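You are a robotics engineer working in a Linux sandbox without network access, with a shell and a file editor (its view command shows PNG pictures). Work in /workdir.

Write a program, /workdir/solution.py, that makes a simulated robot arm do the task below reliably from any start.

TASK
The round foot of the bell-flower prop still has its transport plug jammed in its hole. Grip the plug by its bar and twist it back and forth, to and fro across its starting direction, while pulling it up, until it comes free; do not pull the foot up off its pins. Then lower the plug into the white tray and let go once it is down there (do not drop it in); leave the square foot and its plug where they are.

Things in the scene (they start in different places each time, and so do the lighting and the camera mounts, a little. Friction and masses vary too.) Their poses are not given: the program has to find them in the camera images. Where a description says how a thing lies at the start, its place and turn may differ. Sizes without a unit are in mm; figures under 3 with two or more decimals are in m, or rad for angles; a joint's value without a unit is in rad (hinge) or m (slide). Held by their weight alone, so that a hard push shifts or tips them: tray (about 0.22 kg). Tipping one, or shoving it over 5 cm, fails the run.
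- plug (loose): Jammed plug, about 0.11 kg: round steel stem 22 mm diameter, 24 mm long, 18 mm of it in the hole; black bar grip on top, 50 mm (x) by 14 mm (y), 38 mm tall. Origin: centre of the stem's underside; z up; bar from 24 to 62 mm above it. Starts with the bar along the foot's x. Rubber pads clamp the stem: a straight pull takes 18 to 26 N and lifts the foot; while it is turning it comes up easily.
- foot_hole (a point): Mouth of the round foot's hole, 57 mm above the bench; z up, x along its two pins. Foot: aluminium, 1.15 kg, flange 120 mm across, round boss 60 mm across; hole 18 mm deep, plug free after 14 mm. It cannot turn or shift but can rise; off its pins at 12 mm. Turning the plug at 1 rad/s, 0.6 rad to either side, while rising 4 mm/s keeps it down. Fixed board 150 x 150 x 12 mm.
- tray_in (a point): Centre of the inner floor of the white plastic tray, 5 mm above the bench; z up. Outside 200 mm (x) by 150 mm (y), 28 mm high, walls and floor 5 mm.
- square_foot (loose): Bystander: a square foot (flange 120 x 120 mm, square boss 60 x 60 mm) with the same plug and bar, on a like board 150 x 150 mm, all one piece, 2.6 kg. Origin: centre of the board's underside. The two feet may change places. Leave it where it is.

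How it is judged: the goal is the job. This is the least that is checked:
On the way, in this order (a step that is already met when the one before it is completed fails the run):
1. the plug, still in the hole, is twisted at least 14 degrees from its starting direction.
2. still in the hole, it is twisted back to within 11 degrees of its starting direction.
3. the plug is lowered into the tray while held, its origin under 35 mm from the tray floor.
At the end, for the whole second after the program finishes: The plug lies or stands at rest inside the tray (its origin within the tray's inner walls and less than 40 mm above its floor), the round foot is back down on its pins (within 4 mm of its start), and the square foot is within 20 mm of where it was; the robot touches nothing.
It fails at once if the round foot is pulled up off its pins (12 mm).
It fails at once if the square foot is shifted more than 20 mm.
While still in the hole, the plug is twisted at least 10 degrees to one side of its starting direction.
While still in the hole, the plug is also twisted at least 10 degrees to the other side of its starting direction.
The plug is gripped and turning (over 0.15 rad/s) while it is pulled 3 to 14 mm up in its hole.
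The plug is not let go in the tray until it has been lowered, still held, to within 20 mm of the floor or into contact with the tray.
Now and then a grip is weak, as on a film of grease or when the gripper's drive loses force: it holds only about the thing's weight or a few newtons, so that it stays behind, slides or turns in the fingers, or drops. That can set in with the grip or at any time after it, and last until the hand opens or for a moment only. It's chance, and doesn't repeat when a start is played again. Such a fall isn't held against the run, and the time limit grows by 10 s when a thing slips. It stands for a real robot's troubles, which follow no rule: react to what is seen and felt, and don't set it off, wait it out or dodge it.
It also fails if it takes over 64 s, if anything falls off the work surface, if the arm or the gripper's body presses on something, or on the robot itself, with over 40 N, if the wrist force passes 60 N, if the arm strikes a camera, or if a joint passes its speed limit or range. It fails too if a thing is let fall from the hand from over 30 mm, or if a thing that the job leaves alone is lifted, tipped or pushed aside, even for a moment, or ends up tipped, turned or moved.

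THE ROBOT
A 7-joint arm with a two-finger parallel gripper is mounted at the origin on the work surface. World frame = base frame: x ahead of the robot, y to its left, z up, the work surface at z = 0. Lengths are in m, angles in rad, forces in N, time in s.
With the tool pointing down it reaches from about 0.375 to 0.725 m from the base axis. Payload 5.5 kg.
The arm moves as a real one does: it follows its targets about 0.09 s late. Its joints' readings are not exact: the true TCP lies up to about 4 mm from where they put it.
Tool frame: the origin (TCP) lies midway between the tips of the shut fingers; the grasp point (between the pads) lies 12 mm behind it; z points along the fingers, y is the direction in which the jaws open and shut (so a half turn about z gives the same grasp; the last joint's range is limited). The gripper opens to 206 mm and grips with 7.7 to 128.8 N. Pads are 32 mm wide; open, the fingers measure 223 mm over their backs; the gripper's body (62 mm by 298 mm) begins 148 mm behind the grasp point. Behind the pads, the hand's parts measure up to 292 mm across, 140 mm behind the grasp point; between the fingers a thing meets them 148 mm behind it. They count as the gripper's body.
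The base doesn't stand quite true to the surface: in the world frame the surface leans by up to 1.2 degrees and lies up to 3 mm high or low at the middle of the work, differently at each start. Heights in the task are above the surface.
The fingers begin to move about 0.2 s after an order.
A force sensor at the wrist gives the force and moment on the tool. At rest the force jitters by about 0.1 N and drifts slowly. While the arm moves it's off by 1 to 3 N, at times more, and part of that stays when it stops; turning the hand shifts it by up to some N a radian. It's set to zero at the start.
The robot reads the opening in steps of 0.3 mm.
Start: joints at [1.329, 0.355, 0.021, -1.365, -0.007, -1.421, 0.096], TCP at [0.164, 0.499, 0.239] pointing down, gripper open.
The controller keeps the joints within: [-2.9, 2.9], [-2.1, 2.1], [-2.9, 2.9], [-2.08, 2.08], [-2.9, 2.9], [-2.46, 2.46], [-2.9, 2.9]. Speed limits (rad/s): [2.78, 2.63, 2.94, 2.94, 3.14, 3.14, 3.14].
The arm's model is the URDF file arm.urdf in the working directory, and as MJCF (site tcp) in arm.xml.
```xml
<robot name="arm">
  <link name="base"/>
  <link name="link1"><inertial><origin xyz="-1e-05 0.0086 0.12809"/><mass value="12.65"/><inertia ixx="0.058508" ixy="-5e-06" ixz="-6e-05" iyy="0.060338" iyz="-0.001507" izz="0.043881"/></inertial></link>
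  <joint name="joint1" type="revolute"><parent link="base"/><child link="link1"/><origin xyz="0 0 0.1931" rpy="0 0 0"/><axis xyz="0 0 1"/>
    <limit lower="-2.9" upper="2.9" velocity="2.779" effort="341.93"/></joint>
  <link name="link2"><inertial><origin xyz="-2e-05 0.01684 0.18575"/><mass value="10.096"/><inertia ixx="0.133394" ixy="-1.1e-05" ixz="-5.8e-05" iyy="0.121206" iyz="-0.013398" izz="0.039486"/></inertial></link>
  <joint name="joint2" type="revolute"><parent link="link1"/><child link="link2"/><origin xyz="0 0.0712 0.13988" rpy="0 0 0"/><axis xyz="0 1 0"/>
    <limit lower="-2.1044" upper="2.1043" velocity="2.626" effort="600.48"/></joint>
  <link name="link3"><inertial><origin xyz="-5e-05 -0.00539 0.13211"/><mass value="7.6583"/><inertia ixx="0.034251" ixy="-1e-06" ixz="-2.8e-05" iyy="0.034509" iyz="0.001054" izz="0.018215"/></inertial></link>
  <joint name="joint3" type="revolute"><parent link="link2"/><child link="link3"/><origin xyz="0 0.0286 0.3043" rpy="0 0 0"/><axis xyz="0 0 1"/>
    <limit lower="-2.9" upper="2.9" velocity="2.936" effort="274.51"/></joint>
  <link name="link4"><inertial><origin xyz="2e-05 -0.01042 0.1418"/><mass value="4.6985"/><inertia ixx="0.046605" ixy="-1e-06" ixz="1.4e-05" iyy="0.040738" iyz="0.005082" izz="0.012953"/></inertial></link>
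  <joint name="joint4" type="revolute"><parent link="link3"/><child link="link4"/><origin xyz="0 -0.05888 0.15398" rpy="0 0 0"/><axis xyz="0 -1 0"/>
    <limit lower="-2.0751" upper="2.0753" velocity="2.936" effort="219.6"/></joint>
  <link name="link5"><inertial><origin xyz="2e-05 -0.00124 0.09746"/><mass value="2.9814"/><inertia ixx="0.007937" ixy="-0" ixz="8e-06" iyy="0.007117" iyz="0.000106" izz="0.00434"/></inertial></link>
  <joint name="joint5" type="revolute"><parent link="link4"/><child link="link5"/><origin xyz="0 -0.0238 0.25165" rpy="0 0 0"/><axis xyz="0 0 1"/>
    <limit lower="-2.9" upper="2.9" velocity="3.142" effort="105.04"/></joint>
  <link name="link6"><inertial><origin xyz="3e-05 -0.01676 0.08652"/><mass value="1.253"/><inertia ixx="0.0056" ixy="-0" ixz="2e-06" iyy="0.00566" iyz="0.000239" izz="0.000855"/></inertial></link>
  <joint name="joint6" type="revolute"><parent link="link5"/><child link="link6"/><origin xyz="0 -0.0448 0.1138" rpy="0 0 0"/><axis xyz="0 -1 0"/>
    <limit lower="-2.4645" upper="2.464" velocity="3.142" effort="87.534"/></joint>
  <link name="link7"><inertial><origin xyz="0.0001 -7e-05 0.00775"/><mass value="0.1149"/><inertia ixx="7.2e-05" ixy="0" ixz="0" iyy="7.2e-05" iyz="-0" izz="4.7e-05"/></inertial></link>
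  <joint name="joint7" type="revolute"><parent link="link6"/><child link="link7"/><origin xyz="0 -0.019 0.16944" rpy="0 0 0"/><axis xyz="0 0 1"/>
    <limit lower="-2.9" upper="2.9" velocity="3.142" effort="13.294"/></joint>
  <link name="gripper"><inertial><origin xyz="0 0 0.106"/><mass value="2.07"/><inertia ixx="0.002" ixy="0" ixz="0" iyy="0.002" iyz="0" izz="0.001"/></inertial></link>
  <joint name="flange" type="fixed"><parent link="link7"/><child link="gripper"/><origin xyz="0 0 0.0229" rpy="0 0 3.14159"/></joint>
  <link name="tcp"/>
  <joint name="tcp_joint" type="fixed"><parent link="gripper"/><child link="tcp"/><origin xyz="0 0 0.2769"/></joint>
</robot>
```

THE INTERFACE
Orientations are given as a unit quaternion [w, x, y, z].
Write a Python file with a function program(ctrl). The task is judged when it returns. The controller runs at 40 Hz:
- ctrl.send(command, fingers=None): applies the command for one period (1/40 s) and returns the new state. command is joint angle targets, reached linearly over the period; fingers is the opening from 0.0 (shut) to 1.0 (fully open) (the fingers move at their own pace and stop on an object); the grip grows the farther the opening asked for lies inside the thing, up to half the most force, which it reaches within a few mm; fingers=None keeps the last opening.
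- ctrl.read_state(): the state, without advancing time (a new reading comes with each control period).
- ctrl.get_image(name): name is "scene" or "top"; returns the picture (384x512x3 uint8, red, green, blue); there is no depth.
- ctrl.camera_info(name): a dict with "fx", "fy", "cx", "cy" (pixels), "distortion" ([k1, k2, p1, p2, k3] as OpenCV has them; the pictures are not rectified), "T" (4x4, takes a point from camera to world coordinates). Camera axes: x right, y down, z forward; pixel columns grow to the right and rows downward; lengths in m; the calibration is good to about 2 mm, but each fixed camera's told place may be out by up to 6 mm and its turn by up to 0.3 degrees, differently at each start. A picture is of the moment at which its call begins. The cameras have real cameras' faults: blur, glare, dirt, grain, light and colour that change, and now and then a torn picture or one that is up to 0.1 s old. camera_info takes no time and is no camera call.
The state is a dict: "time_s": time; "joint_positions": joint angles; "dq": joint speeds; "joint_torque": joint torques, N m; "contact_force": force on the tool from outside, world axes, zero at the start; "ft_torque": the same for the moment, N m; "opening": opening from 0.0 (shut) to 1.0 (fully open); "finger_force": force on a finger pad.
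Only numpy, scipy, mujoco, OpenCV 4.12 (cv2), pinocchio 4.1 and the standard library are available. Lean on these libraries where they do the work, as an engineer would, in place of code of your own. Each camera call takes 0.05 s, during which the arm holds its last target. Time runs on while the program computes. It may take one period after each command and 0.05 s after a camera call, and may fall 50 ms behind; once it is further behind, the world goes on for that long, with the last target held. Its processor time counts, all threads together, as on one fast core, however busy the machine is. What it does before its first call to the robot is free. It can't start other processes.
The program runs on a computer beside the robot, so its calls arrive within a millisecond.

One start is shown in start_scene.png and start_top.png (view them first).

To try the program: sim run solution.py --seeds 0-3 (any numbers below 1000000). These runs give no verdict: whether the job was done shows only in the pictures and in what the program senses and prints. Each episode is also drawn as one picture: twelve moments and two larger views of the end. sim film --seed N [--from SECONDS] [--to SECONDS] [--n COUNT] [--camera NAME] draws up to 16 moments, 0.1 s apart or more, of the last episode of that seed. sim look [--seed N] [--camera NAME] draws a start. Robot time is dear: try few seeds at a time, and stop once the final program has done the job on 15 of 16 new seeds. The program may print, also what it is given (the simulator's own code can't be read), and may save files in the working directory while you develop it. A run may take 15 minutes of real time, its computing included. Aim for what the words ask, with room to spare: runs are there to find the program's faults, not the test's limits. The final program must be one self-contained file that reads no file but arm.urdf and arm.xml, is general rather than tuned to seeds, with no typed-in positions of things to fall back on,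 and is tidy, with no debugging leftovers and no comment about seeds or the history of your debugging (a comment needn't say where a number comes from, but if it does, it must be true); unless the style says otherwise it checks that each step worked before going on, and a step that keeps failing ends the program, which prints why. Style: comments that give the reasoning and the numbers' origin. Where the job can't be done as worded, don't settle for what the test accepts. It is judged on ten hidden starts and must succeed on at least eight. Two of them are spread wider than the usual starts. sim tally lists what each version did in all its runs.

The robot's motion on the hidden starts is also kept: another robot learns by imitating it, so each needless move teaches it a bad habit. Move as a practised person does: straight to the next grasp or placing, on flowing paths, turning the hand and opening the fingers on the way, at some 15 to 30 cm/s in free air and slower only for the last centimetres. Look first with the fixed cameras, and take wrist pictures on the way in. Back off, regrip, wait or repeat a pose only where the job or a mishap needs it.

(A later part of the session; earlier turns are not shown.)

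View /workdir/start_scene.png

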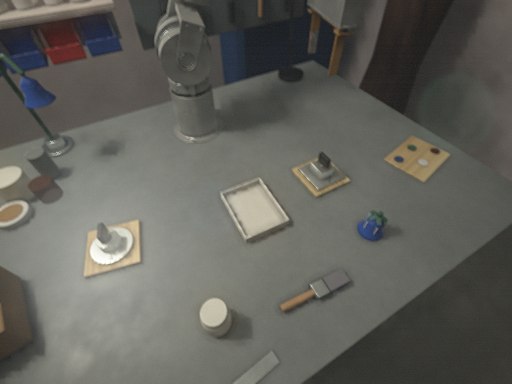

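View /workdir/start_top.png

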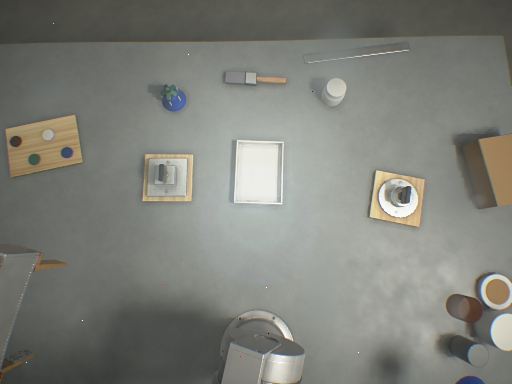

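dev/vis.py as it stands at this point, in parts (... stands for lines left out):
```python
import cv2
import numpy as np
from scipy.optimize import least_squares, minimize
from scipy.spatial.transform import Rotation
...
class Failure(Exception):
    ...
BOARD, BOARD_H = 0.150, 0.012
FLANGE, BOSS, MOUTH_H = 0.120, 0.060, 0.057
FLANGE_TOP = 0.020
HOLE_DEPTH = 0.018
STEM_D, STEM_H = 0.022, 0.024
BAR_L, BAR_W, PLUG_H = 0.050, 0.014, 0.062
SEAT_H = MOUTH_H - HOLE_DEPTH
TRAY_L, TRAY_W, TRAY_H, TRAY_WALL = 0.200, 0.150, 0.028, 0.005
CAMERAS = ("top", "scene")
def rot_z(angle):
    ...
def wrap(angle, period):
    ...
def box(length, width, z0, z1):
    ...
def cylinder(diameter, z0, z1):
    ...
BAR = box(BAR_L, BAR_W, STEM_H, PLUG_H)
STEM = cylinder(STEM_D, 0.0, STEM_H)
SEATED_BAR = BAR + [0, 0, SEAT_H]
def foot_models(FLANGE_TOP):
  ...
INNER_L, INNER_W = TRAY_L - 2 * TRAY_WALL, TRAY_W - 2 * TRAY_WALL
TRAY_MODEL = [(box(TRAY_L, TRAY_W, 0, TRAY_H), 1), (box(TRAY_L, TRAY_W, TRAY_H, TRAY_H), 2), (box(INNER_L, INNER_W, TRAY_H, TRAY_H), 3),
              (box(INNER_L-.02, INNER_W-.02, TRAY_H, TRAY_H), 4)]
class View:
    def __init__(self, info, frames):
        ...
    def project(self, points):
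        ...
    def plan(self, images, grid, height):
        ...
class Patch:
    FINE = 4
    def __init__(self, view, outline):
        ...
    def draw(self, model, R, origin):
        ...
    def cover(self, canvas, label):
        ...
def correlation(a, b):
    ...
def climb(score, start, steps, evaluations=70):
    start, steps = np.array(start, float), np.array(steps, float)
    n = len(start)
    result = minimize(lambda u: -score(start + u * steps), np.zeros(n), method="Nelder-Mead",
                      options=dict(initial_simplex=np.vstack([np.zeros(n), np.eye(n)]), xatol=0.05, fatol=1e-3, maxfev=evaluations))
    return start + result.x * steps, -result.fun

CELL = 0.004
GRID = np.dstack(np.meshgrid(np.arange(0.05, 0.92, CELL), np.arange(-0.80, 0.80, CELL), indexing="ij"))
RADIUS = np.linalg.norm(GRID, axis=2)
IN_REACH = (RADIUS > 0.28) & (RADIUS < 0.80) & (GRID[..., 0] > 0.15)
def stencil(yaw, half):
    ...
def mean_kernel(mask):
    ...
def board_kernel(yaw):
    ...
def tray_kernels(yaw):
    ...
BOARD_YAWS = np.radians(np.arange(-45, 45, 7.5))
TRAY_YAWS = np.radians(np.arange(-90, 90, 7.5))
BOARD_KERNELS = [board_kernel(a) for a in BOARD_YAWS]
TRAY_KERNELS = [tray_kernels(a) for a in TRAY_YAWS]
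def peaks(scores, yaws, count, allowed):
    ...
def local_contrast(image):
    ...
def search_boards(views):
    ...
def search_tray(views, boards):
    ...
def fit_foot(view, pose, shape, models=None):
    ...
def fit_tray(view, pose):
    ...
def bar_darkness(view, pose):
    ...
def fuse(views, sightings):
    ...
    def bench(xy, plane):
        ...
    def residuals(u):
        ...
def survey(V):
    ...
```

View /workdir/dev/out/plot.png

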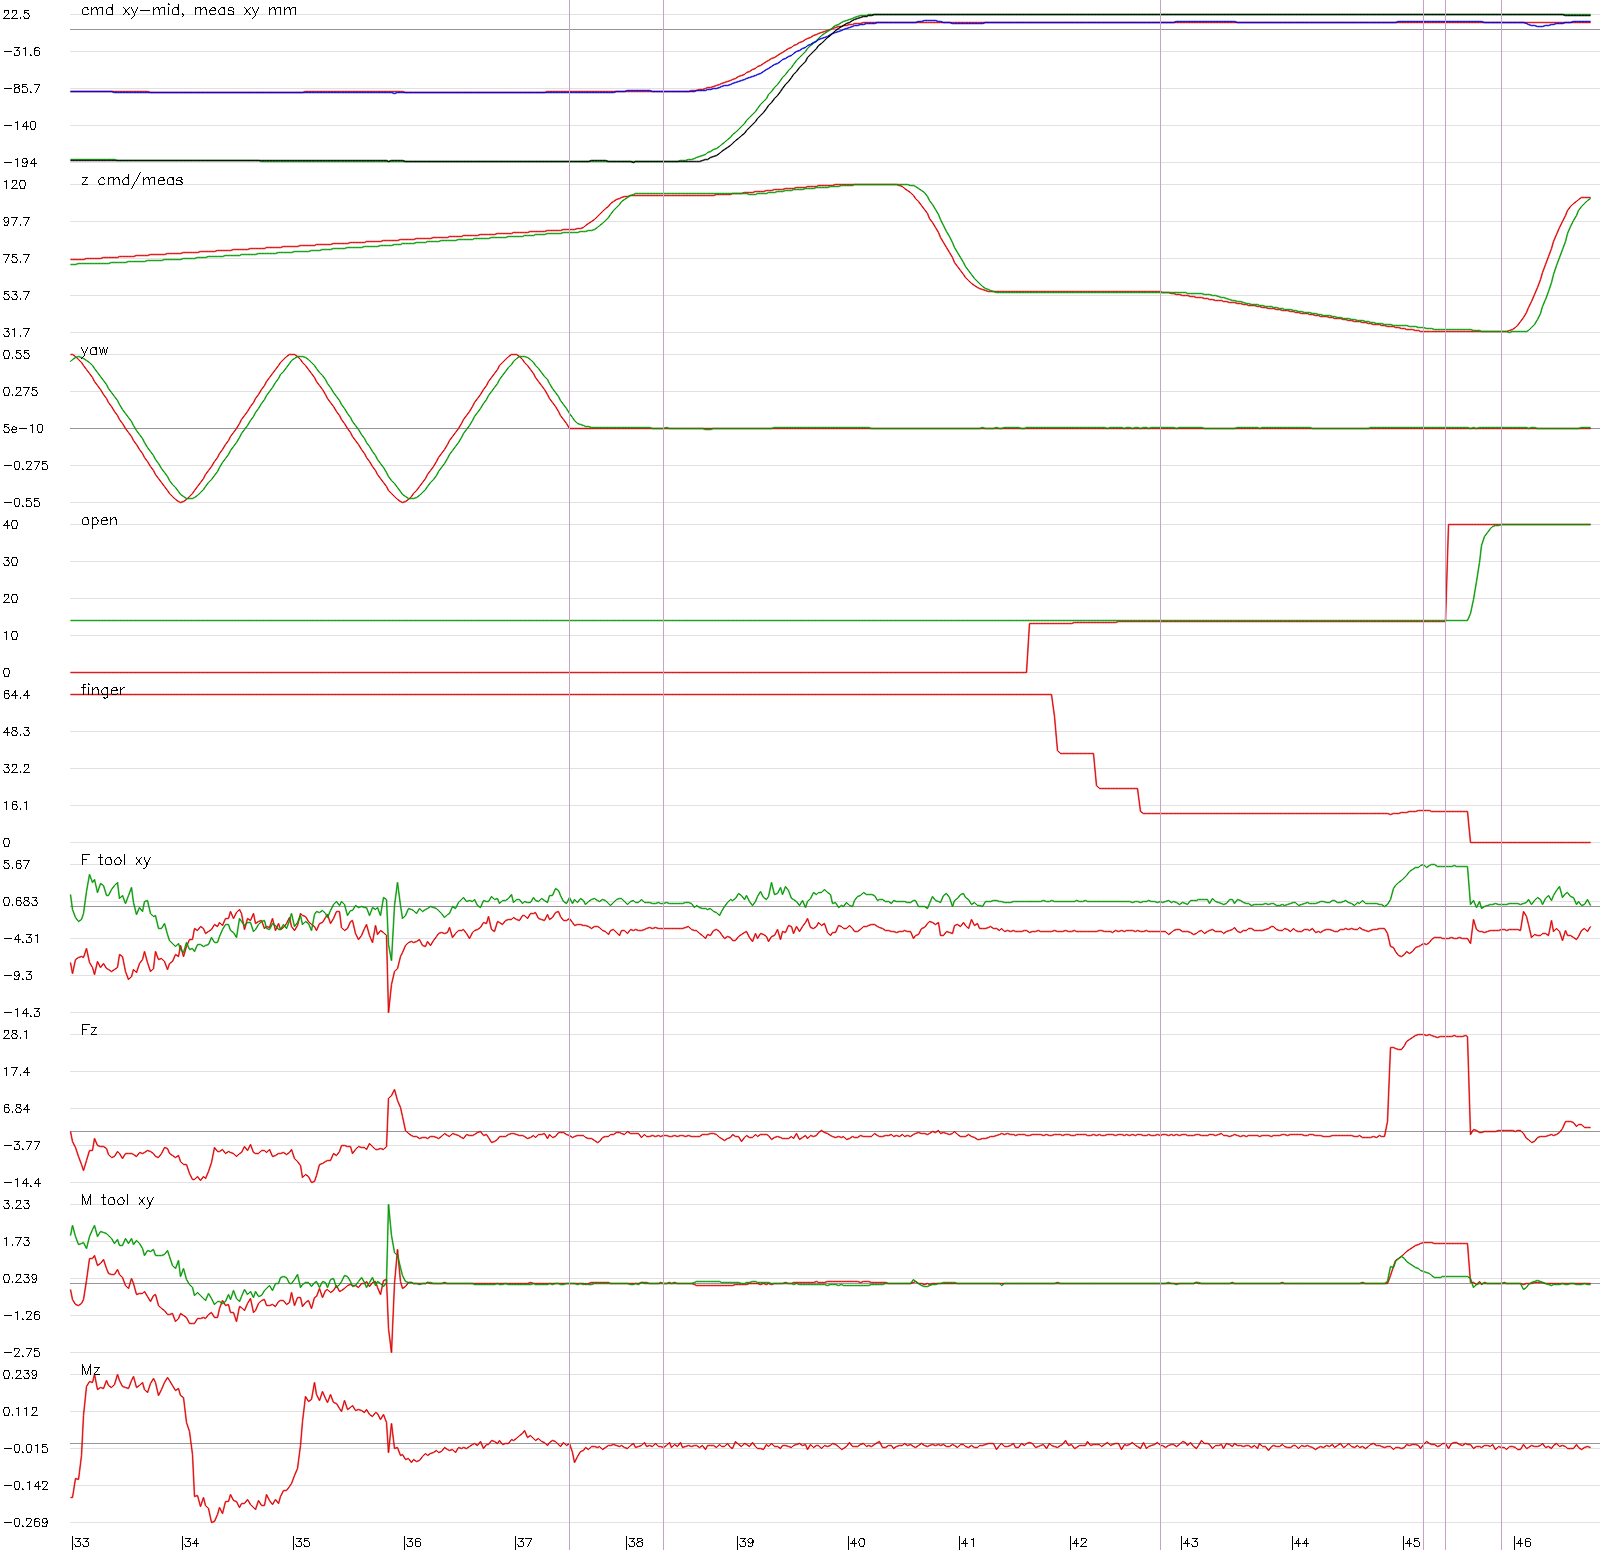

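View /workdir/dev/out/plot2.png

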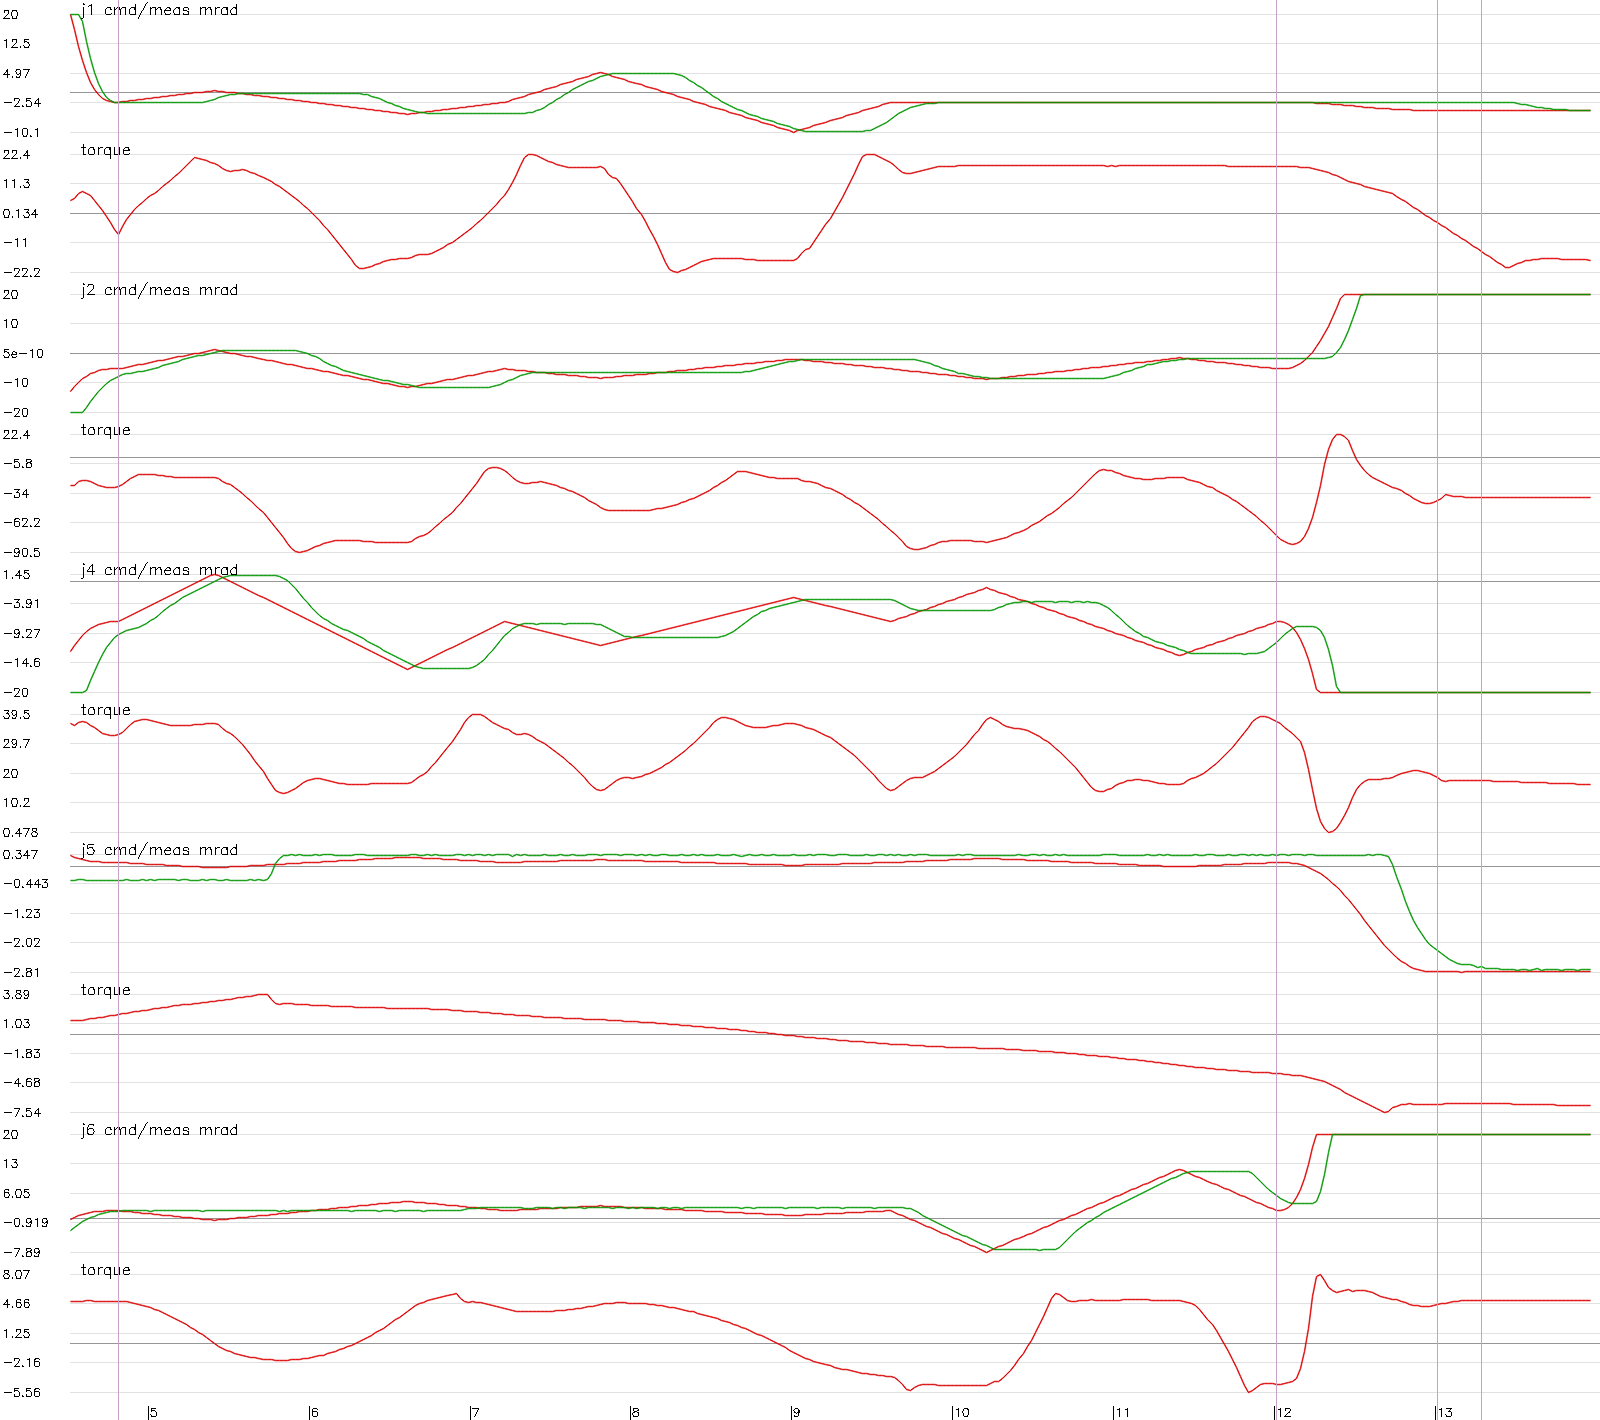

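```bash
cd /workdir; cat > dev/p1_head.py <<'E'
"""Twist the jammed plug out of the round foot and set it down in the white tray.

The fixed cameras find the feet and the tray to some millimetres. That is enough to get the
fingers round the bar but not to turn a plug in a fixed hole, so from the first touch on the
wrist's force sensor steers the hand. Units are m, rad, N and s. "Measured" marks a number
taken from trial runs of this robot; sizes and limits come from the task description.
"""
from collections import deque
from dataclasses import dataclass

import cv2
import mujoco
import numpy as np
from scipy.ndimage import convolve1d, median_filter
from scipy.optimize import least_squares, minimize
from scipy.spatial.transform import Rotation

cv2.setNumThreads(1)  # All threads' time is charged, so more of them gain nothing.


class Failure(Exception):
    """A step failed and trying again will not help."""


# ------------------------------------------------------------------------------ The things

BOARD, BOARD_H = 0.150, 0.012
FLANGE, BOSS, MOUTH_H = 0.120, 0.060, 0.057
FLANGE_H = 0.018  # Top of the flange. Not given: a rough estimate from the pictures.
HOLE_DEPTH, CLAMPED_DEPTH = 0.018, 0.014
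SEAT_H = MOUTH_H - HOLE_DEPTH  # Underside of a plug that is fully home.
STEM_D, STEM_H = 0.022, 0.024
BAR_L, BAR_W, PLUG_H = 0.050, 0.014, 0.062
TRAY_L, TRAY_W, TRAY_H, TRAY_WALL = 0.200, 0.150, 0.028, 0.005
UP = np.array([0.0, 0.0, 1.0])


def rot_z(angle):
    c, s = np.cos(angle), np.sin(angle)
    return np.array([[c, -s, 0.0], [s, c, 0.0], [0.0, 0.0, 1.0]])


def wrap(angle, period):
    return (angle + period / 2) % period - period / 2


def box(length, width, z0, z1):
    return np.array([[x * length / 2, y * width / 2, z]
                     for x in (-1, 1) for y in (-1, 1) for z in (z0, z1)])


def cylinder(diameter, z0, z1):
    return np.array([[diameter / 2 * np.cos(a), diameter / 2 * np.sin(a), z]
                     for a in np.arange(20) * np.pi / 10 for z in (z0, z1)])


# A model is a list of (convex part, shown), painted in order: a part that is not shown only
# hides what was painted before it. A foot's model shows the wood that the metal leaves bare,
# whose outer edge gives the pose and whose inner edge tells round from square.
BAR = box(BAR_L, BAR_W, STEM_H, PLUG_H)
STEM = cylinder(STEM_D, 0.0, STEM_H)
FOOT_MODELS = {
    "round": [(box(BOARD, BOARD, 0.0, BOARD_H), True),
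              (cylinder(FLANGE, BOARD_H, FLANGE_H), False),
              (cylinder(BOSS, FLANGE_H, MOUTH_H), False)],
    "square": [(box(BOARD, BOARD, 0.0, BOARD_H), True),
               (box(FLANGE, FLANGE, BOARD_H, FLANGE_H), False),
               (box(BOSS, BOSS, FLANGE_H, MOUTH_H), False)],
}
TRAY_RIM = [(box(TRAY_L, TRAY_W, TRAY_H, TRAY_H), True),
            (box(TRAY_L - 2 * TRAY_WALL, TRAY_W - 2 * TRAY_WALL, TRAY_H, TRAY_H), False)]


@dataclass
class Scene:
    """What the first look found. Poses are (x, y, yaw); a foot's yaw is along its bar."""
    round_foot: np.ndarray
    square_foot: np.ndarray
    tray: np.ndarray
    bench: np.ndarray  # The bench's height is bench @ (x, y, 1).
    views: list

    def above(self, place, height):
        """The world point at a height above the bench."""
        x, y = place[:2]
        return np.array([x, y, self.bench @ [x, y, 1.0] + height])


# ------------------------------------------------------------------------------ Seeing

CAMERAS = ("top", "scene")


def photograph(ctrl, name):
    """The median of three frames, their flicker levelled: less grain, and no torn frame."""
    frames = np.array([ctrl.get_image(name) for _ in range(3)], np.float32)
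    level = frames[:, ::4, ::4].mean((1, 2), keepdims=True) + 1.0
    frames *= np.median(level, axis=0) / level
    return frames.sum(0) - frames.max(0) - frames.min(0)


class View:
    """A picture and the camera that took it. Heights count from the bench."""

    def __init__(self, info, rgb):
        self.info = info
        self.turn, self.eye = np.array(info["T"])[:3, :3], np.array(info["T"])[:3, 3]
        self.bench = np.zeros(3)
        self.light, self.warmth = self.features(rgb)

    @staticmethod
    def features(rgb):
        """Log brightness and red-over-blue share, whose contrasts survive a change of exposure.

        The 30 grey levels added keep the grain of dark pixels from being blown up.
        """
        smooth = cv2.GaussianBlur(rgb, (0, 0), 0.7)
        return np.log(rgb.sum(2) + 30), (smooth[..., 0] - smooth[..., 2]) / (smooth.sum(2) + 30)

    def project(self, points):
        """Pixels of points. Both lenses have radial distortion only."""
        lift = points[..., :2] @ self.bench[:2] + self.bench[2]
        seen = (points + lift[..., None] * UP - self.eye) @ self.turn
        xy = seen[..., :2] / seen[..., 2:]
        r2 = np.minimum((xy * xy).sum(-1, keepdims=True), 1.0)  # The polynomial folds back outside.
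        info = self.info
        k1, k2, _, _, k3 = info["distortion"]
        xy = xy * (1 + r2 * (k1 + r2 * (k2 + r2 * k3)))
        return xy * [info["fx"], info["fy"]] + [info["cx"], info["cy"]]

    def plan(self, height, *images):
        """The images resampled on GRID, as if all they show lay at this height."""
        pixels = self.project(np.dstack([GRID, np.full(GRID.shape[:2], height)]))
        return [cv2.remap(image, pixels.astype(np.float32), None, cv2.INTER_LINEAR,
                          borderMode=cv2.BORDER_REPLICATE) for image in images]


class Patch:
    """The part of a picture round an outline, against which models are matched."""

    FINE = 4  # A pixel covers about 3 mm, so models are drawn finer to fit below a pixel.

    def __init__(self, view, image, outline):
        self.view = view
        pixels, limit = view.project(outline), np.array(image.shape[::-1])
        self.corner = np.clip(np.floor(pixels.min(0)).astype(int), 0, limit - 8)
        end = np.clip(np.ceil(pixels.max(0)).astype(int), self.corner + 8, limit)
        self.size = end - self.corner
        self.values = image[self.corner[1]:end[1], self.corner[0]:end[0]].ravel()

    def draw(self, model, turn, origin):
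        """How much of each pixel the model covers, blurred as by the lens."""
        canvas = np.zeros(self.size[::-1] * self.FINE, np.uint8)
        for points, shown in model:
            pixels = self.view.project(points @ turn.T + origin) - self.corner
            fixed_point = np.round(((pixels + 0.5) * self.FINE - 0.5) * 16).astype(np.int32)
            cv2.fillConvexPoly(canvas, cv2.convexHull(fixed_point), 255 * shown, shift=4)
        cover = cv2.resize(canvas, tuple(self.size), interpolation=cv2.INTER_AREA)
        return cv2.GaussianBlur(cover.astype(np.float32) / 255, (3, 3), 0.7).ravel()

    def match(self, model, pose):
        """Correlation of the patch with a model standing on the bench at (x, y, yaw)."""
        return correlation(self.draw(model, rot_z(pose[2]), [pose[0], pose[1], 0.0]), self.values)


def correlation(a, b):
    a, b = a - a.mean(), b - b.mean()
    return float(a @ b / np.sqrt((a @ a) * (b @ b) + 1e-12))


def placed(points, pose):
    return points @ rot_z(pose[2]).T + [pose[0], pose[1], 0.0]


def climb(score, start, steps=(0.004, 0.004, 0.05), evaluations=70):
    """The parameters near start that score best, and their score."""
    steps, n = np.array(steps), len(start)
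    options = dict(initial_simplex=np.vstack([np.zeros(n), np.eye(n)]),
                   xatol=0.05, fatol=1e-3, maxfev=evaluations)
    best = minimize(lambda u: -score(start + u * steps), np.zeros(n),
                    method="Nelder-Mead", options=options)
    return start + best.x * steps, -best.fun


# The coarse searches run on a plan of the bench ahead, over a little more than the arm's reach.
CELL = 0.004
GRID = np.dstack(np.meshgrid(np.arange(0.05, 0.92, CELL), np.arange(-0.80, 0.80, CELL),
                             indexing="ij"))
IN_REACH = (np.abs(np.linalg.norm(GRID, axis=2) - 0.54) < 0.26) & (GRID[..., 0] > 0.15)


def stencil(yaw, cells):
    """Distances of a kernel's cells from its centre, along and across the direction yaw."""
    x, y = np.mgrid[-cells:cells + 1, -cells:cells + 1] * CELL
    return np.abs(x * np.cos(yaw) + y * np.sin(yaw)), np.abs(y * np.cos(yaw) - x * np.sin(yaw))


def mean_over(mask):
    return (mask / mask.sum()).astype(np.float32)


def board_kernel(yaw):
    """Answers to a wooden frame with no wood inside or outside it."""
    u, v = stencil(yaw, 32)
    out = np.maximum(u, v) - BOARD / 2
    frame, around = (out < 0) & (out > -0.014), (out > 0.003) & (out < 0.018)
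    metal = np.hypot(u, v) < FLANGE / 2 - 0.005
    return mean_over(frame) - (mean_over(around) + mean_over(metal)) / 2


def tray_kernels(yaw):
    """Two kernels that answer to edges running along the rim, and one to a pale inside."""
    u, v = stencil(yaw, 36)
    u, v = u - TRAY_L / 2, v - TRAY_W / 2
    out = np.maximum(u, v)
    rim = mean_over(np.abs(out + TRAY_WALL / 2) < 0.006) * np.where(u > v, 1, -1)
    pale = mean_over(out < 0) - mean_over((out > 0.003) & (out < 0.018))
    return [k.astype(np.float32) for k in (rim * np.cos(2 * yaw), rim * np.sin(2 * yaw), pale)]


BOARD_YAWS = np.radians(np.arange(-45, 45, 7.5))
TRAY_YAWS = np.radians(np.arange(-90, 90, 7.5))
BOARD_KERNELS = [board_kernel(yaw) for yaw in BOARD_YAWS]
TRAY_KERNELS = [tray_kernels(yaw) for yaw in TRAY_YAWS]


def contrast(plan):
    """A plan less the bench round about (median over 0.4 m), to cancel tint and shading."""
    small = cv2.resize(plan, None, fx=1 / 8, fy=1 / 8, interpolation=cv2.INTER_AREA)
    return plan - cv2.resize(median_filter(small, 13, mode="nearest"), plan.shape[::-1])


def apart_from(place):
    """The cells where another board or the tray can be centred without overlapping."""
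    return np.linalg.norm(GRID - place[:2], axis=2) > 0.13


def peaks(scores, yaws, allowed, count):
    """The best separate (pose, score) in a stack of score plans, one plan for each yaw."""
    scores = np.array(scores)
    best, found = scores.max(0), []
    for _ in range(count):
        i, j = np.unravel_index(np.where(allowed, best, -np.inf).argmax(), best.shape)
        found.append((np.array([*GRID[i, j], yaws[scores[:, i, j].argmax()]]), best[i, j]))
        allowed = allowed & apart_from(GRID[i, j])
    return found


def fit_foot(view, pose, shape):
    outline = placed(box(BOARD + 0.04, BOARD + 0.04, 0.0, BOARD_H), pose)
    patch = Patch(view, view.warmth, outline)
    # Flatten the differences within the wood and within the greys: only the border counts.
    patch.values = np.clip(patch.values, *np.percentile(patch.values, [30, 92]))
    return climb(lambda p: patch.match(FOOT_MODELS[shape], p), pose)


def find_feet(views):
    """For the round and then the square foot, each camera's (pose, match); None if unsure."""
    wood = sum(np.tanh(contrast(view.plan(BOARD_H, view.warmth)[0]) / 0.08) for view in views)
    boards = peaks([cv2.filter2D(wood, -1, k) for k in BOARD_KERNELS], BOARD_YAWS, IN_REACH, 4)
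    poses = [pose for pose, score in boards if score >= 0.5 * boards[1][1]]
    if len(poses) < 2:
        return None
    fits = [[[fit_foot(view, pose, shape) for view in views] for shape in ("round", "square")]
            for pose in poses]
    match = np.array([[np.mean([m for _, m in fit]) for fit in pair] for pair in fits])
    # There is one foot of each shape, so both feet have a say in which is which.
    pairs = match[:, :1] + match[:, 1] - 9 * np.eye(len(poses))
    r, s = np.unravel_index(pairs.argmax(), pairs.shape)
    # Measured: the right shape matches to 0.7 or more, some 0.12 better than the wrong one.
    if match[r, 0] < 0.55 or match[s, 1] < 0.4 or pairs[r, s] - pairs[s, r] < 0.06:
        return None
    return fits[r][0], fits[s][1]


def reconcile(views, feet):
    """The likeliest places of the feet and lie of the bench; corrects the cameras to agree.

    The two cameras' disagreement is shared out among bench height and lean, camera places and
    camera turns, each with a standard deviation of about half its stated worst error.
    """
    middle = np.mean([pose[:2] for fits in feet for pose, _ in fits], axis=0)
    sigma = np.array([0.009, 0.009, 0.002] + ([0.003] * 3 + [0.0025] * 3) * len(views))

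    def unpack(u):
        errors = u[4:] * sigma
        bench = errors[:3] - (errors[:2] @ middle) * UP
        return u[:4].reshape(2, 2), bench, errors[3:].reshape(-1, 2, 3)

    def residuals(u):
        places, bench, cameras = unpack(u)
        misses = [u[4:]]
        for place, fits in zip(places, feet):
            for view, (shift, turn), (pose, match) in zip(views, cameras, fits):
                eye, ray = view.eye + shift, [pose[0], pose[1], BOARD_H] - view.eye
                ray = ray + np.cross(turn, ray)
                hit = eye + ray * (bench @ [*place, 1.0] + BOARD_H - eye[2]) / ray[2]
                # A clean fit is trusted to 1 mm; one spoilt by glare or dirt far less.
                misses.append((hit[:2] - place) / (0.001 + 0.03 * (1 - match) ** 2))
        return np.concatenate(misses)

    start = np.concatenate([fits[0][0][:2] for fits in feet] + [np.zeros(len(sigma))])
    places, bench, cameras = unpack(least_squares(residuals, start, max_nfev=6).x)
    for view, (shift, turn) in zip(views, cameras):
        view.eye, view.turn = view.eye + shift, Rotation.from_rotvec(turn).as_matrix() @ view.turn
        view.bench = bench
    return places, bench


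def foot_pose(views, place, fits):
    """The board gives the yaw up to a quarter turn; the dark bar settles the quarter."""
    weights = [1 / (1.05 - match) ** 2 for _, match in fits]
    yaw = np.angle(np.dot(weights, [np.exp(4j * pose[2]) for pose, _ in fits])) / 4
    outline = cylinder(BOSS + 0.01, MOUTH_H, SEAT_H + PLUG_H) + [*place, 0.0]
    patches = [Patch(view, -view.light, outline) for view in views]
    bar = [(BAR + SEAT_H * UP, True)]
    return max((np.array([*place, a]) for a in (yaw, yaw + np.pi / 2)),
               key=lambda pose: sum(patch.match(bar, pose) for patch in patches))


def find_tray(views, feet):
    """The pose of the best pale, not wooden, rectangle of the tray's size; None if unsure."""
    edge_cos = edge_sin = pale = 0.0
    for view in views:
        light, warmth = view.plan(TRAY_H, view.light, view.warmth)
        gx, gy = np.gradient(cv2.GaussianBlur(light, (0, 0), 0.7))
        # Edge directions as doubled angles, all clear edges weighing the same: under glare
        # the tray is no brighter than the bench and only its faint rim is left.
        strength = gx * gx + gy * gy + 0.02 ** 2
        edge_cos += (gx * gx - gy * gy) / strength
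        edge_sin += 2 * gx * gy / strength
        wooden = np.tanh(np.maximum(contrast(warmth) - 0.04, 0) / 0.05)
        pale += (np.tanh(contrast(light) / 0.2) - wooden) / 2
    scores = [sum(cv2.filter2D(plan, -1, k) for plan, k in zip((edge_cos, edge_sin, pale), kernels))
              / len(views) for kernels in TRAY_KERNELS]
    free = IN_REACH & apart_from(feet[0]) & apart_from(feet[1])
    (pose, score), (_, runner_up) = peaks(scores, TRAY_YAWS, free, 2)
    if score < max(0.4, 1.1 * runner_up):  # Measured: the tray 0.7 to 1.3, clutter up to 0.5.
        return None
    outline = placed(box(TRAY_L + 0.04, TRAY_W + 0.04, 0.0, TRAY_H), pose)
    ridges = [cv2.GaussianBlur(view.light, (0, 0), 0.6) - cv2.GaussianBlur(view.light, (0, 0), 2.0)
              for view in views]
    patches = [Patch(view, np.tanh(ridge / 0.08), outline) for view, ridge in zip(views, ridges)]
    return climb(lambda p: sum(patch.match(TRAY_RIM, p) for patch in patches), pose)[0]


def survey(ctrl):
    """Find everything from the start pose, where the arm is out of both cameras' way."""
    for _ in range(5):
        views = [View(ctrl.camera_info(name), photograph(ctrl, name)) for name in CAMERAS]
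        feet = find_feet(views)
        if feet is None:
            missing = "a round and a square foot"
            continue
        places, bench = reconcile(views, feet)
        tray = find_tray(views, places)
        if tray is None:
            missing = "the tray"
            continue
        poses = [foot_pose(views, place, fits) for place, fits in zip(places, feet)]
        return Scene(*poses, tray, bench, views)
    raise Failure(f"the cameras do not show {missing} clearly")

E
cat > dev/p3_arm.py <<'E'

# ------------------------------------------------------------------------------ Moving

DT = 1 / 40
STROKE = 0.206
FINGER_DELAY = 0.2
TRAVEL_SPEED = 0.28
SENSOR_LEVER = 0.29  # Measured: moment over sideways force for a contact at the pads.
GRIP_STIFFNESS = 37.5e3  # Measured: pad force per m that the order lies inside the thing.
MODEL = mujoco.MjModel.from_xml_path("arm.xml")
MOVING_JOINTS = [0, 1, 3, 4, 5, 6]  # Joint 3 is the spare one; at rest it keeps the elbow up.


class Arm:
    """Steers the hand, always pointing down, by place, yaw and finger width."""

    def __init__(self, ctrl):
        self.ctrl, self.data = ctrl, mujoco.MjData(MODEL)
        self.recent = deque(maxlen=5)
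        self.force_zero = self.moment_zero = np.zeros(3)
        self.sense(ctrl.read_state())
        self.joints = np.array(self.state["joint_positions"])
        self.target, self.yaw, self.width = self.tcp.copy(), self.true_yaw, self.opening
        self.home = self.tcp.copy()

    def forward(self, joints):
        self.data.qpos[:] = joints
        mujoco.mj_kinematics(MODEL, self.data)
        mujoco.mj_comPos(MODEL, self.data)
        site = self.data.site("tcp")
        return site.xpos.copy(), site.xmat.reshape(3, 3).copy()

    def sense(self, state):
        self.state = state
        self.recent.append(np.array([state["contact_force"], state["ft_torque"]]))
        self.tcp, turn = self.forward(state["joint_positions"])
        self.true_yaw = np.arctan2(turn[1, 0], turn[0, 0])
        self.opening, self.grip = state["opening"] * STROKE, state["finger_force"]
        force, moment = self.recent[-1] - [self.force_zero, self.moment_zero]
        self.push_up, self.torque = force[2], moment[2]
        # The force reading wanders by newtons as the hand moves and turns. The moment hardly
        # does, so sideways forces are taken from it.
        self.side_force = np.array([-moment[1], moment[0], 0.0]) / SENSOR_LEVER

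    def tare(self):
        self.force_zero, self.moment_zero = np.median(self.recent, axis=0)
        self.sense(self.state)

    def step(self, target=None, yaw=None):
        """One control period towards a hand pose, by Newton steps from the last joint targets."""
        self.target = self.target if target is None else np.array(target)
        self.yaw = self.yaw if yaw is None else yaw
        wanted = rot_z(self.yaw) @ np.diag([1.0, -1.0, -1.0])
        joints, jacobian = self.joints.copy(), np.zeros((6, 7))
        for _ in range(3):
            place, turn = self.forward(joints)
            mujoco.mj_jacSite(MODEL, self.data, jacobian[:3], jacobian[3:], 0)
            error = np.r_[self.target - place, Rotation.from_matrix(wanted @ turn.T).as_rotvec()]
            joints[MOVING_JOINTS] += np.linalg.solve(jacobian[:, MOVING_JOINTS], error)
        too_fast = np.abs(joints - self.joints).max() > 2.3 * DT  # The lowest limit is 2.63 rad/s.
        if too_fast or np.any(np.abs(joints) > MODEL.jnt_range[:, 1] - 0.01):
            raise Failure(f"the hand cannot reach {np.round(self.target, 3)}")
        self.joints = joints
        self.sense(self.ctrl.send(joints, self.width / STROKE))

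    def hold(self, seconds):
        for _ in range(round(seconds / DT)):
            self.step()

    def grasp_yaw(self, yaw, place):
        """Of the two yaws that give the same grasp, the one that keeps joint 7 nearer mid-range."""
        facing = np.arctan2(place[1], place[0])
        return facing + wrap(yaw - facing, np.pi)

    def route(self, legs, yaw=None):
        """A flowing path through legs of (point, speed), as one (target, yaw) per period.

        Legs are straight in bearing, radius and height, so long ones sweep round the base and
        stay in reach. Smoothing over 0.5 s rounds the corners and eases the start and stop.
        The hand turns during the longest leg.
        """
        points = np.array([self.target] + [point for point, _ in legs])
        polar = np.c_[np.arctan2(points[:, 1], points[:, 0]), np.hypot(*points.T[:2]), points[:, 2]]
        spans = np.diff(polar, axis=0)
        spans[:, 0] *= (polar[1:, 1] + polar[:-1, 1]) / 2
        lengths = np.linalg.norm(spans, axis=1)
        durations = np.maximum(lengths / [speed for _, speed in legs], 1e-3)
        turn, longest = 0.0 if yaw is None else yaw - self.yaw, lengths.argmax()
        durations[longest] = max(durations[longest], abs(turn) / 1.2)  # At most 1.2 rad/s.
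        yaws = self.yaw + turn * (np.arange(len(points)) > longest)
        knots = np.r_[0.0, np.cumsum(durations)]
        window = np.hanning(round(0.5 / DT) + 3)[1:-1]
        times = np.arange(-0.25 + DT, knots[-1] + 0.25, DT)
        bearing, radius, z, yaws = (
            convolve1d(np.interp(times, knots, values), window / window.sum(), mode="nearest")
            for values in (*polar.T, yaws))
        return list(zip(np.c_[radius * np.cos(bearing), radius * np.sin(bearing), z], yaws))

    def go(self, legs, yaw=None):
        for target, heading in self.route(legs, yaw):
            self.step(target, heading)

E
cat > dev/p4_job.py <<'E'

# ------------------------------------------------------------------------------ The job

# Fingertips 12 mm above the bar's lower edge and 18 mm above the boss: 26 mm of pad on the bar,
# and room for the height to be some 10 mm out.
GRASP_H = SEAT_H + STEM_H + 0.012
BAR_TOP_H = SEAT_H + PLUG_H
OPEN_WIDE, OPEN_NARROW = 0.052, 0.038  # 19 and 12 mm clear on each side of the bar.
SQUEEZE = 0.001  # About 38 N, whose pad friction is three times the hardest straight pull.
LIGHT_GRIP = 10.0
CLOSING_SPEED = 0.030

# The task's recipe (1 rad/s, 0.6 rad, 4 mm/s), turned a little faster: the more of the stem's
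# sliding goes round rather than up, the less of the pads' friction lifts the foot.
TWIST_SPEED, TWIST_SWING, RISE_SPEED = 1.2, 0.6, 0.004
TWIST_ACCELERATION = 12.0  # A reversal takes 0.2 s, in which the foot can rise under 1 mm.
FOOT_WEIGHT = 11.3
JAM_TORQUE = 0.07  # Measured: 0.1 to 0.25 N m while clamped, under 0.05 once free.


def reach_for_bar(arm, grasp, yaw):
    """Sweep over everything to the bar and come down round it, narrowing the fingers."""
    bar_top = grasp + (BAR_TOP_H - GRASP_H) * UP
    arm.width = OPEN_WIDE
    for target, heading in arm.route([(bar_top + 0.055 * UP, TRAVEL_SPEED), (bar_top, 0.15),
                                      (grasp, 0.08)], yaw):
        # By the time the order takes effect the tips are well down beside the bar.
        if target[2] < bar_top[2] - 0.010:
            arm.width = max(OPEN_NARROW, arm.width - 2 * CLOSING_SPEED * DT)
        arm.step(target, heading)
    arm.hold(0.1)  # The arm runs 0.09 s behind its targets.


def close_on_fixed_bar(arm):
    """Shut the fingers on a bar that cannot give way, so the hand does. True if it is held.

    When one pad touches, the hand is off centre by half of what is left to close. The hand
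    crosses that distance while the fingers finish, so that pad stays where it is.
    """
    arm.tare()
    across = rot_z(arm.yaw)[:, 1]
    to_go, touched = 0.0, False
    for _ in range(round(3.0 / DT)):
        push = arm.side_force @ across
        if not touched and abs(push) > 1.0:  # Five times the jitter at rest.
            touched, to_go = True, np.sign(push) * max(arm.opening - BAR_W, 0.0) / 2
        shift = np.clip(to_go, -CLOSING_SPEED * DT, CLOSING_SPEED * DT)
        to_go -= shift
        if abs(push) < 8.0 or arm.opening < BAR_W + 0.001:  # Else let the hand catch up first.
            arm.width = max(BAR_W - SQUEEZE, arm.width - CLOSING_SPEED * DT)
        arm.step(arm.target + shift * across)
        if holding(arm, BAR_W):
            return True
    return False


def holding(arm, width, least_grip=15.0):
    return abs(arm.opening - width) < 0.0015 and arm.grip > least_grip


def twist_out(arm, start_yaw, least_rise):
    """Twist to and fro about start_yaw while rising, until the stem is out of the hole.

    Returns the TCP height at which the clamp let go, or None if the grip slipped.
    """
    start_z = clamped_z = arm.tcp[2]
    axis, z = arm.target * [1, 1, 0], arm.target[2]
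    off_centre = 0.0  # How far along the bar the TCP is from the stem's axis.
    side_force = np.zeros(3)
    direction, spin = (1.0 if arm.yaw < start_yaw + 0.2 else -1.0), 0.0
    drags, pulls, heights = deque(maxlen=6), deque(maxlen=round(1.4 / DT)), deque(maxlen=round(1.4 / DT))
    out = False
    for _ in range(round(12.0 / DT)):
        braking = spin * spin / (2 * TWIST_ACCELERATION)
        if direction * (arm.yaw - start_yaw) + braking >= TWIST_SWING:
            direction = -direction
        wanted = 0.0 if out else direction * TWIST_SPEED
        spin += np.clip(wanted - spin, -TWIST_ACCELERATION * DT, TWIST_ACCELERATION * DT)
        yaw = arm.yaw + spin * DT

        # Give way to sideways force, at once (0.1 mm/N) and by drifting (0.8 mm/s per N). The
        # part of it that swings with the twist shows that the hand turns about the wrong point.
        side_force += 0.4 * (arm.side_force - side_force)
        along = rot_z(yaw)[:, 0]
        swing = along - rot_z(start_yaw)[:, 0]
        change = 0.004 * (side_force @ (rot_z(arm.true_yaw)[:, 0] - rot_z(start_yaw)[:, 0])) * DT
        off_centre = np.clip(off_centre + change, -0.012, 0.012)
        axis = axis + 0.0008 * side_force * DT

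        # Stop rising as the pull nears the foot's weight; back off if pressing on the hole's floor.
        pull = -arm.push_up
        pulls.append(pull)
        heights.append(arm.tcp[2])
        lasting_pull = np.median(list(pulls)[-12:])
        z += RISE_SPEED * np.clip((FOOT_WEIGHT - lasting_pull) / 2, 0.0, 1.0) * DT
        if arm.tcp[2] < start_z + 0.002:
            z += np.clip(0.0005 * (arm.push_up - 3.0), 0.0, 0.012) * DT
        arm.step(axis + off_centre * swing + 0.0001 * side_force + z * UP, yaw)

        if not holding(arm, BAR_W):
            print(f"grip lost: opening {arm.opening * 1e3:.1f} mm, pad force {arm.grip:.0f} N")
            return None
        wrist_speed = arm.state["dq"][6]  # Joint 7 turns the other way from the yaw.
        if abs(wrist_speed) > 0.8 * TWIST_SPEED:
            drags.append(np.sign(wrist_speed) * arm.torque)
            if np.median(drags) > JAM_TORQUE:
                clamped_z = arm.tcp[2]
        if clamped_z - start_z > HOLE_DEPTH + 0.001:
            print("the plug is still clamped after a rise greater than the hole's depth")
            return None
        still_clamped = arm.tcp[2] - clamped_z < 0.0005
        if still_clamped and len(pulls) == pulls.maxlen and heights[-1] - heights[0] > 0.004 and max(pulls) < 5.0:
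            print("the hand rises without the pull that a clamped plug takes")
            return None
        out = out or arm.tcp[2] > max(clamped_z + 0.006, start_z + least_rise)
        if out and abs(spin) < 1e-6:
            return clamped_z
    raise Failure("the plug does not come up although it is being twisted")


def extract(arm, scene):
    """Free the plug. Returns how far its underside hangs below the TCP."""
    grasp = scene.above(scene.round_foot, GRASP_H)
    start_yaw = arm.grasp_yaw(scene.round_foot[2], grasp)
    reach_for_bar(arm, grasp, start_yaw)
    raised = 0.0
    for _ in range(5):
        if close_on_fixed_bar(arm):
            grasp[:2] = arm.tcp[:2]
            freed_z = twist_out(arm, start_yaw, HOLE_DEPTH - raised)
            if freed_z is not None:
                return freed_z - scene.above(grasp, SEAT_H + 0.012)[2]
        raised = np.clip(arm.tcp[2] - grasp[2], 0.0, CLAMPED_DEPTH)
        yaw = arm.yaw + wrap(arm.true_yaw - arm.yaw, 2 * np.pi)
        arm.width = OPEN_NARROW
        arm.hold(FINGER_DELAY + 0.1)
        arm.go([(grasp + 0.6 * raised * UP, 0.06)], yaw)
        arm.hold(0.1)
    raise Failure("five grips on the bar did not hold")


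def set_down(arm, scene, hang):
    """Carry the held plug to the tray and lower it until it touches. False if it was lost."""
    width = arm.opening
    touch = scene.above(scene.tray, TRAY_WALL + hang)
    clear = arm.target + 0.025 * UP
    over = touch + 0.055 * UP
    slow = touch + 0.010 * UP
    legs = [(clear, 0.10), (over, TRAVEL_SPEED), (slow, 0.12), (touch - 0.020 * UP, 0.025)]
    true_width = np.clip(arm.width + arm.grip / GRIP_STIFFNESS, width - 0.0002, width + 0.0002)
    lifts = deque(maxlen=8)
    for target, yaw in arm.route(legs):
        low = target[2] < over[2] - 0.002 and np.linalg.norm((target - touch)[:2]) < 0.03
        if low:
            arm.width = true_width - LIGHT_GRIP / GRIP_STIFFNESS
        arm.step(target, yaw)
        if not holding(arm, width, 0.3):
            print("lost", arm.tcp, arm.opening, arm.grip)
            return False
        if low and arm.push_up - np.median(lifts) > 6.0:
            break
        lifts.append(arm.push_up)
    else:
        raise Failure("no floor")
    print("touch", arm.tcp[2] - touch[2])
    arm.width = width + 0.026
    arm.hold(FINGER_DELAY + 0.1)
    arm.go([(arm.target + 0.08 * UP, 0.18)])
    return True


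def program(ctrl):
    try:
        scene = survey(ctrl)
        arm = Arm(ctrl)
        hang = extract(arm, scene)
        set_down(arm, scene, hang)
    except Failure as failure:
        print(f"Stopped: {failure}.")
E
cat > dev/wrap.py <<'E'

# ---- dev harness ----
import pickle as _pk
_program,_step,_survey=program,Arm.step,survey
_L=[];_tag=[0];_IM=[];_S={}
def _logstep(self,*a,**k):
    import sys
    _S['arm']=self
    w=self.width
    if HOOK: HOOK(self,sys._getframe(1).f_code.co_name)
    _step(self,*a,**k);s=self.state
    if _S.pop('restore',0): self.width=w
    name=sys._getframe(1).f_code.co_name
    _L.append([s['time_s'],sum(map(ord,name)),*self.target,self.yaw,self.width,*self.tcp,self.true_yaw,self.opening,self.grip,*s['contact_force'],*s['ft_torque'],*self.joints,*s['joint_positions']])
    _S.setdefault('names',[]).append(name)
Arm.step=_logstep
def survey(ctrl):
    sc=_survey(ctrl);_S['scene']=sc
    print('round',sc.round_foot.round(3),'square',sc.square_foot.round(3),'tray',sc.tray.round(3))
    sc.round_foot[:2]+=(rot_z(sc.round_foot[2])@[*OFFSET,0])[:2]
    return sc
class _C:
    def __init__(s,c): s.c=c
    def __getattr__(s,k): return getattr(s.c,k)
    def get_image(s,n):
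        im=s.c.get_image(n);_IM.append((n,im));return im
def program(ctrl):
    key='%05d'%(int(abs(ctrl.camera_info('top')['T'][0,3])*1e7)%100000)
    try: _program(_C(ctrl))
    finally:
        L=np.array(_L);np.save(f'data/log_{key}.npy',L)
        _pk.dump({'im':_IM,'info':{n:ctrl.camera_info(n) for n in CAMERAS}},open(f'data/im_{key}{SUFFIX}.pkl','wb'))
        print('key',key)
        if len(L):
            N=np.array(_S['names']);cut=np.r_[0,np.nonzero(N[1:]!=N[:-1])[0]+1,len(N)]
            for a,b in zip(cut[:-1],cut[1:]):
                l=L[a:b]
                if N[a] in('hold','go'):continue
                ex=''
                if N[a].startswith('twist'): ex=' swing %.2f..%.2f minFz %.1f'%(np.min(l[:,10]-l[0,10]),np.max(l[:,10]-l[0,10]),l[:,15].min())
                print('  %-18s t %.1f-%.1f side %.0f Fz %.0f move %s%s'%(N[a],l[0,0],l[-1,0],np.hypot(l[:,16],l[:,17]).max()/.29,l[:,15].max(),((l[-1,7:10]-l[0,7:10])*1e3).round(1),ex))
E
cat > dev/mk.sh <<'E'
#!/bin/bash
# usage: mk.sh "<python overrides>"
cd /workdir; cat dev/p[0-9]_*.py > solution.py
( cat solution.py; echo; echo "OFFSET=(0,0);HOOK=None;SUFFIX=''"; cat dev/wrap.py; echo "$1" ) > dev/run.py
E
chmod +x dev/mk.sh; dev/mk.sh "OFFSET=(.007,.007)"; sim run dev/run.py --seeds 1
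```

```text
seed 1: ran (16.32 s, 0.49 s of it while the program computed)
  peaks (forces smoothed over 0.04 s; joint_speed as a share of its limit): {'wrist_N': 25.84, 'joint_speed': 0.38}
  printed:
    round [ 0.395 -0.201  0.313] square [0.506 0.39  0.011] tray [ 0.486  0.015 -0.152]
    touch -0.0024172382585375962
    key 90883
      reach_for_bar      t 0.8-4.9 side 1 Fz 4 move [ 235.4 -691.7 -163.6]
      close_on_fixed_bar t 5.1-6.2 side 10 Fz 10 move [ 1.8 -7.2 -0.9]
      twist_out          t 6.2-11.5 side 13 Fz 9 move [-1.7  0.8 18.6] swing -0.58..0.58 minFz -14.6
      set_down           t 11.5-13.8 side 1 Fz 17 move [ 87.  213.6 -54.4]
seed 1 drawn, picture: /workdir/pics/film_15_1.png
1 run
```

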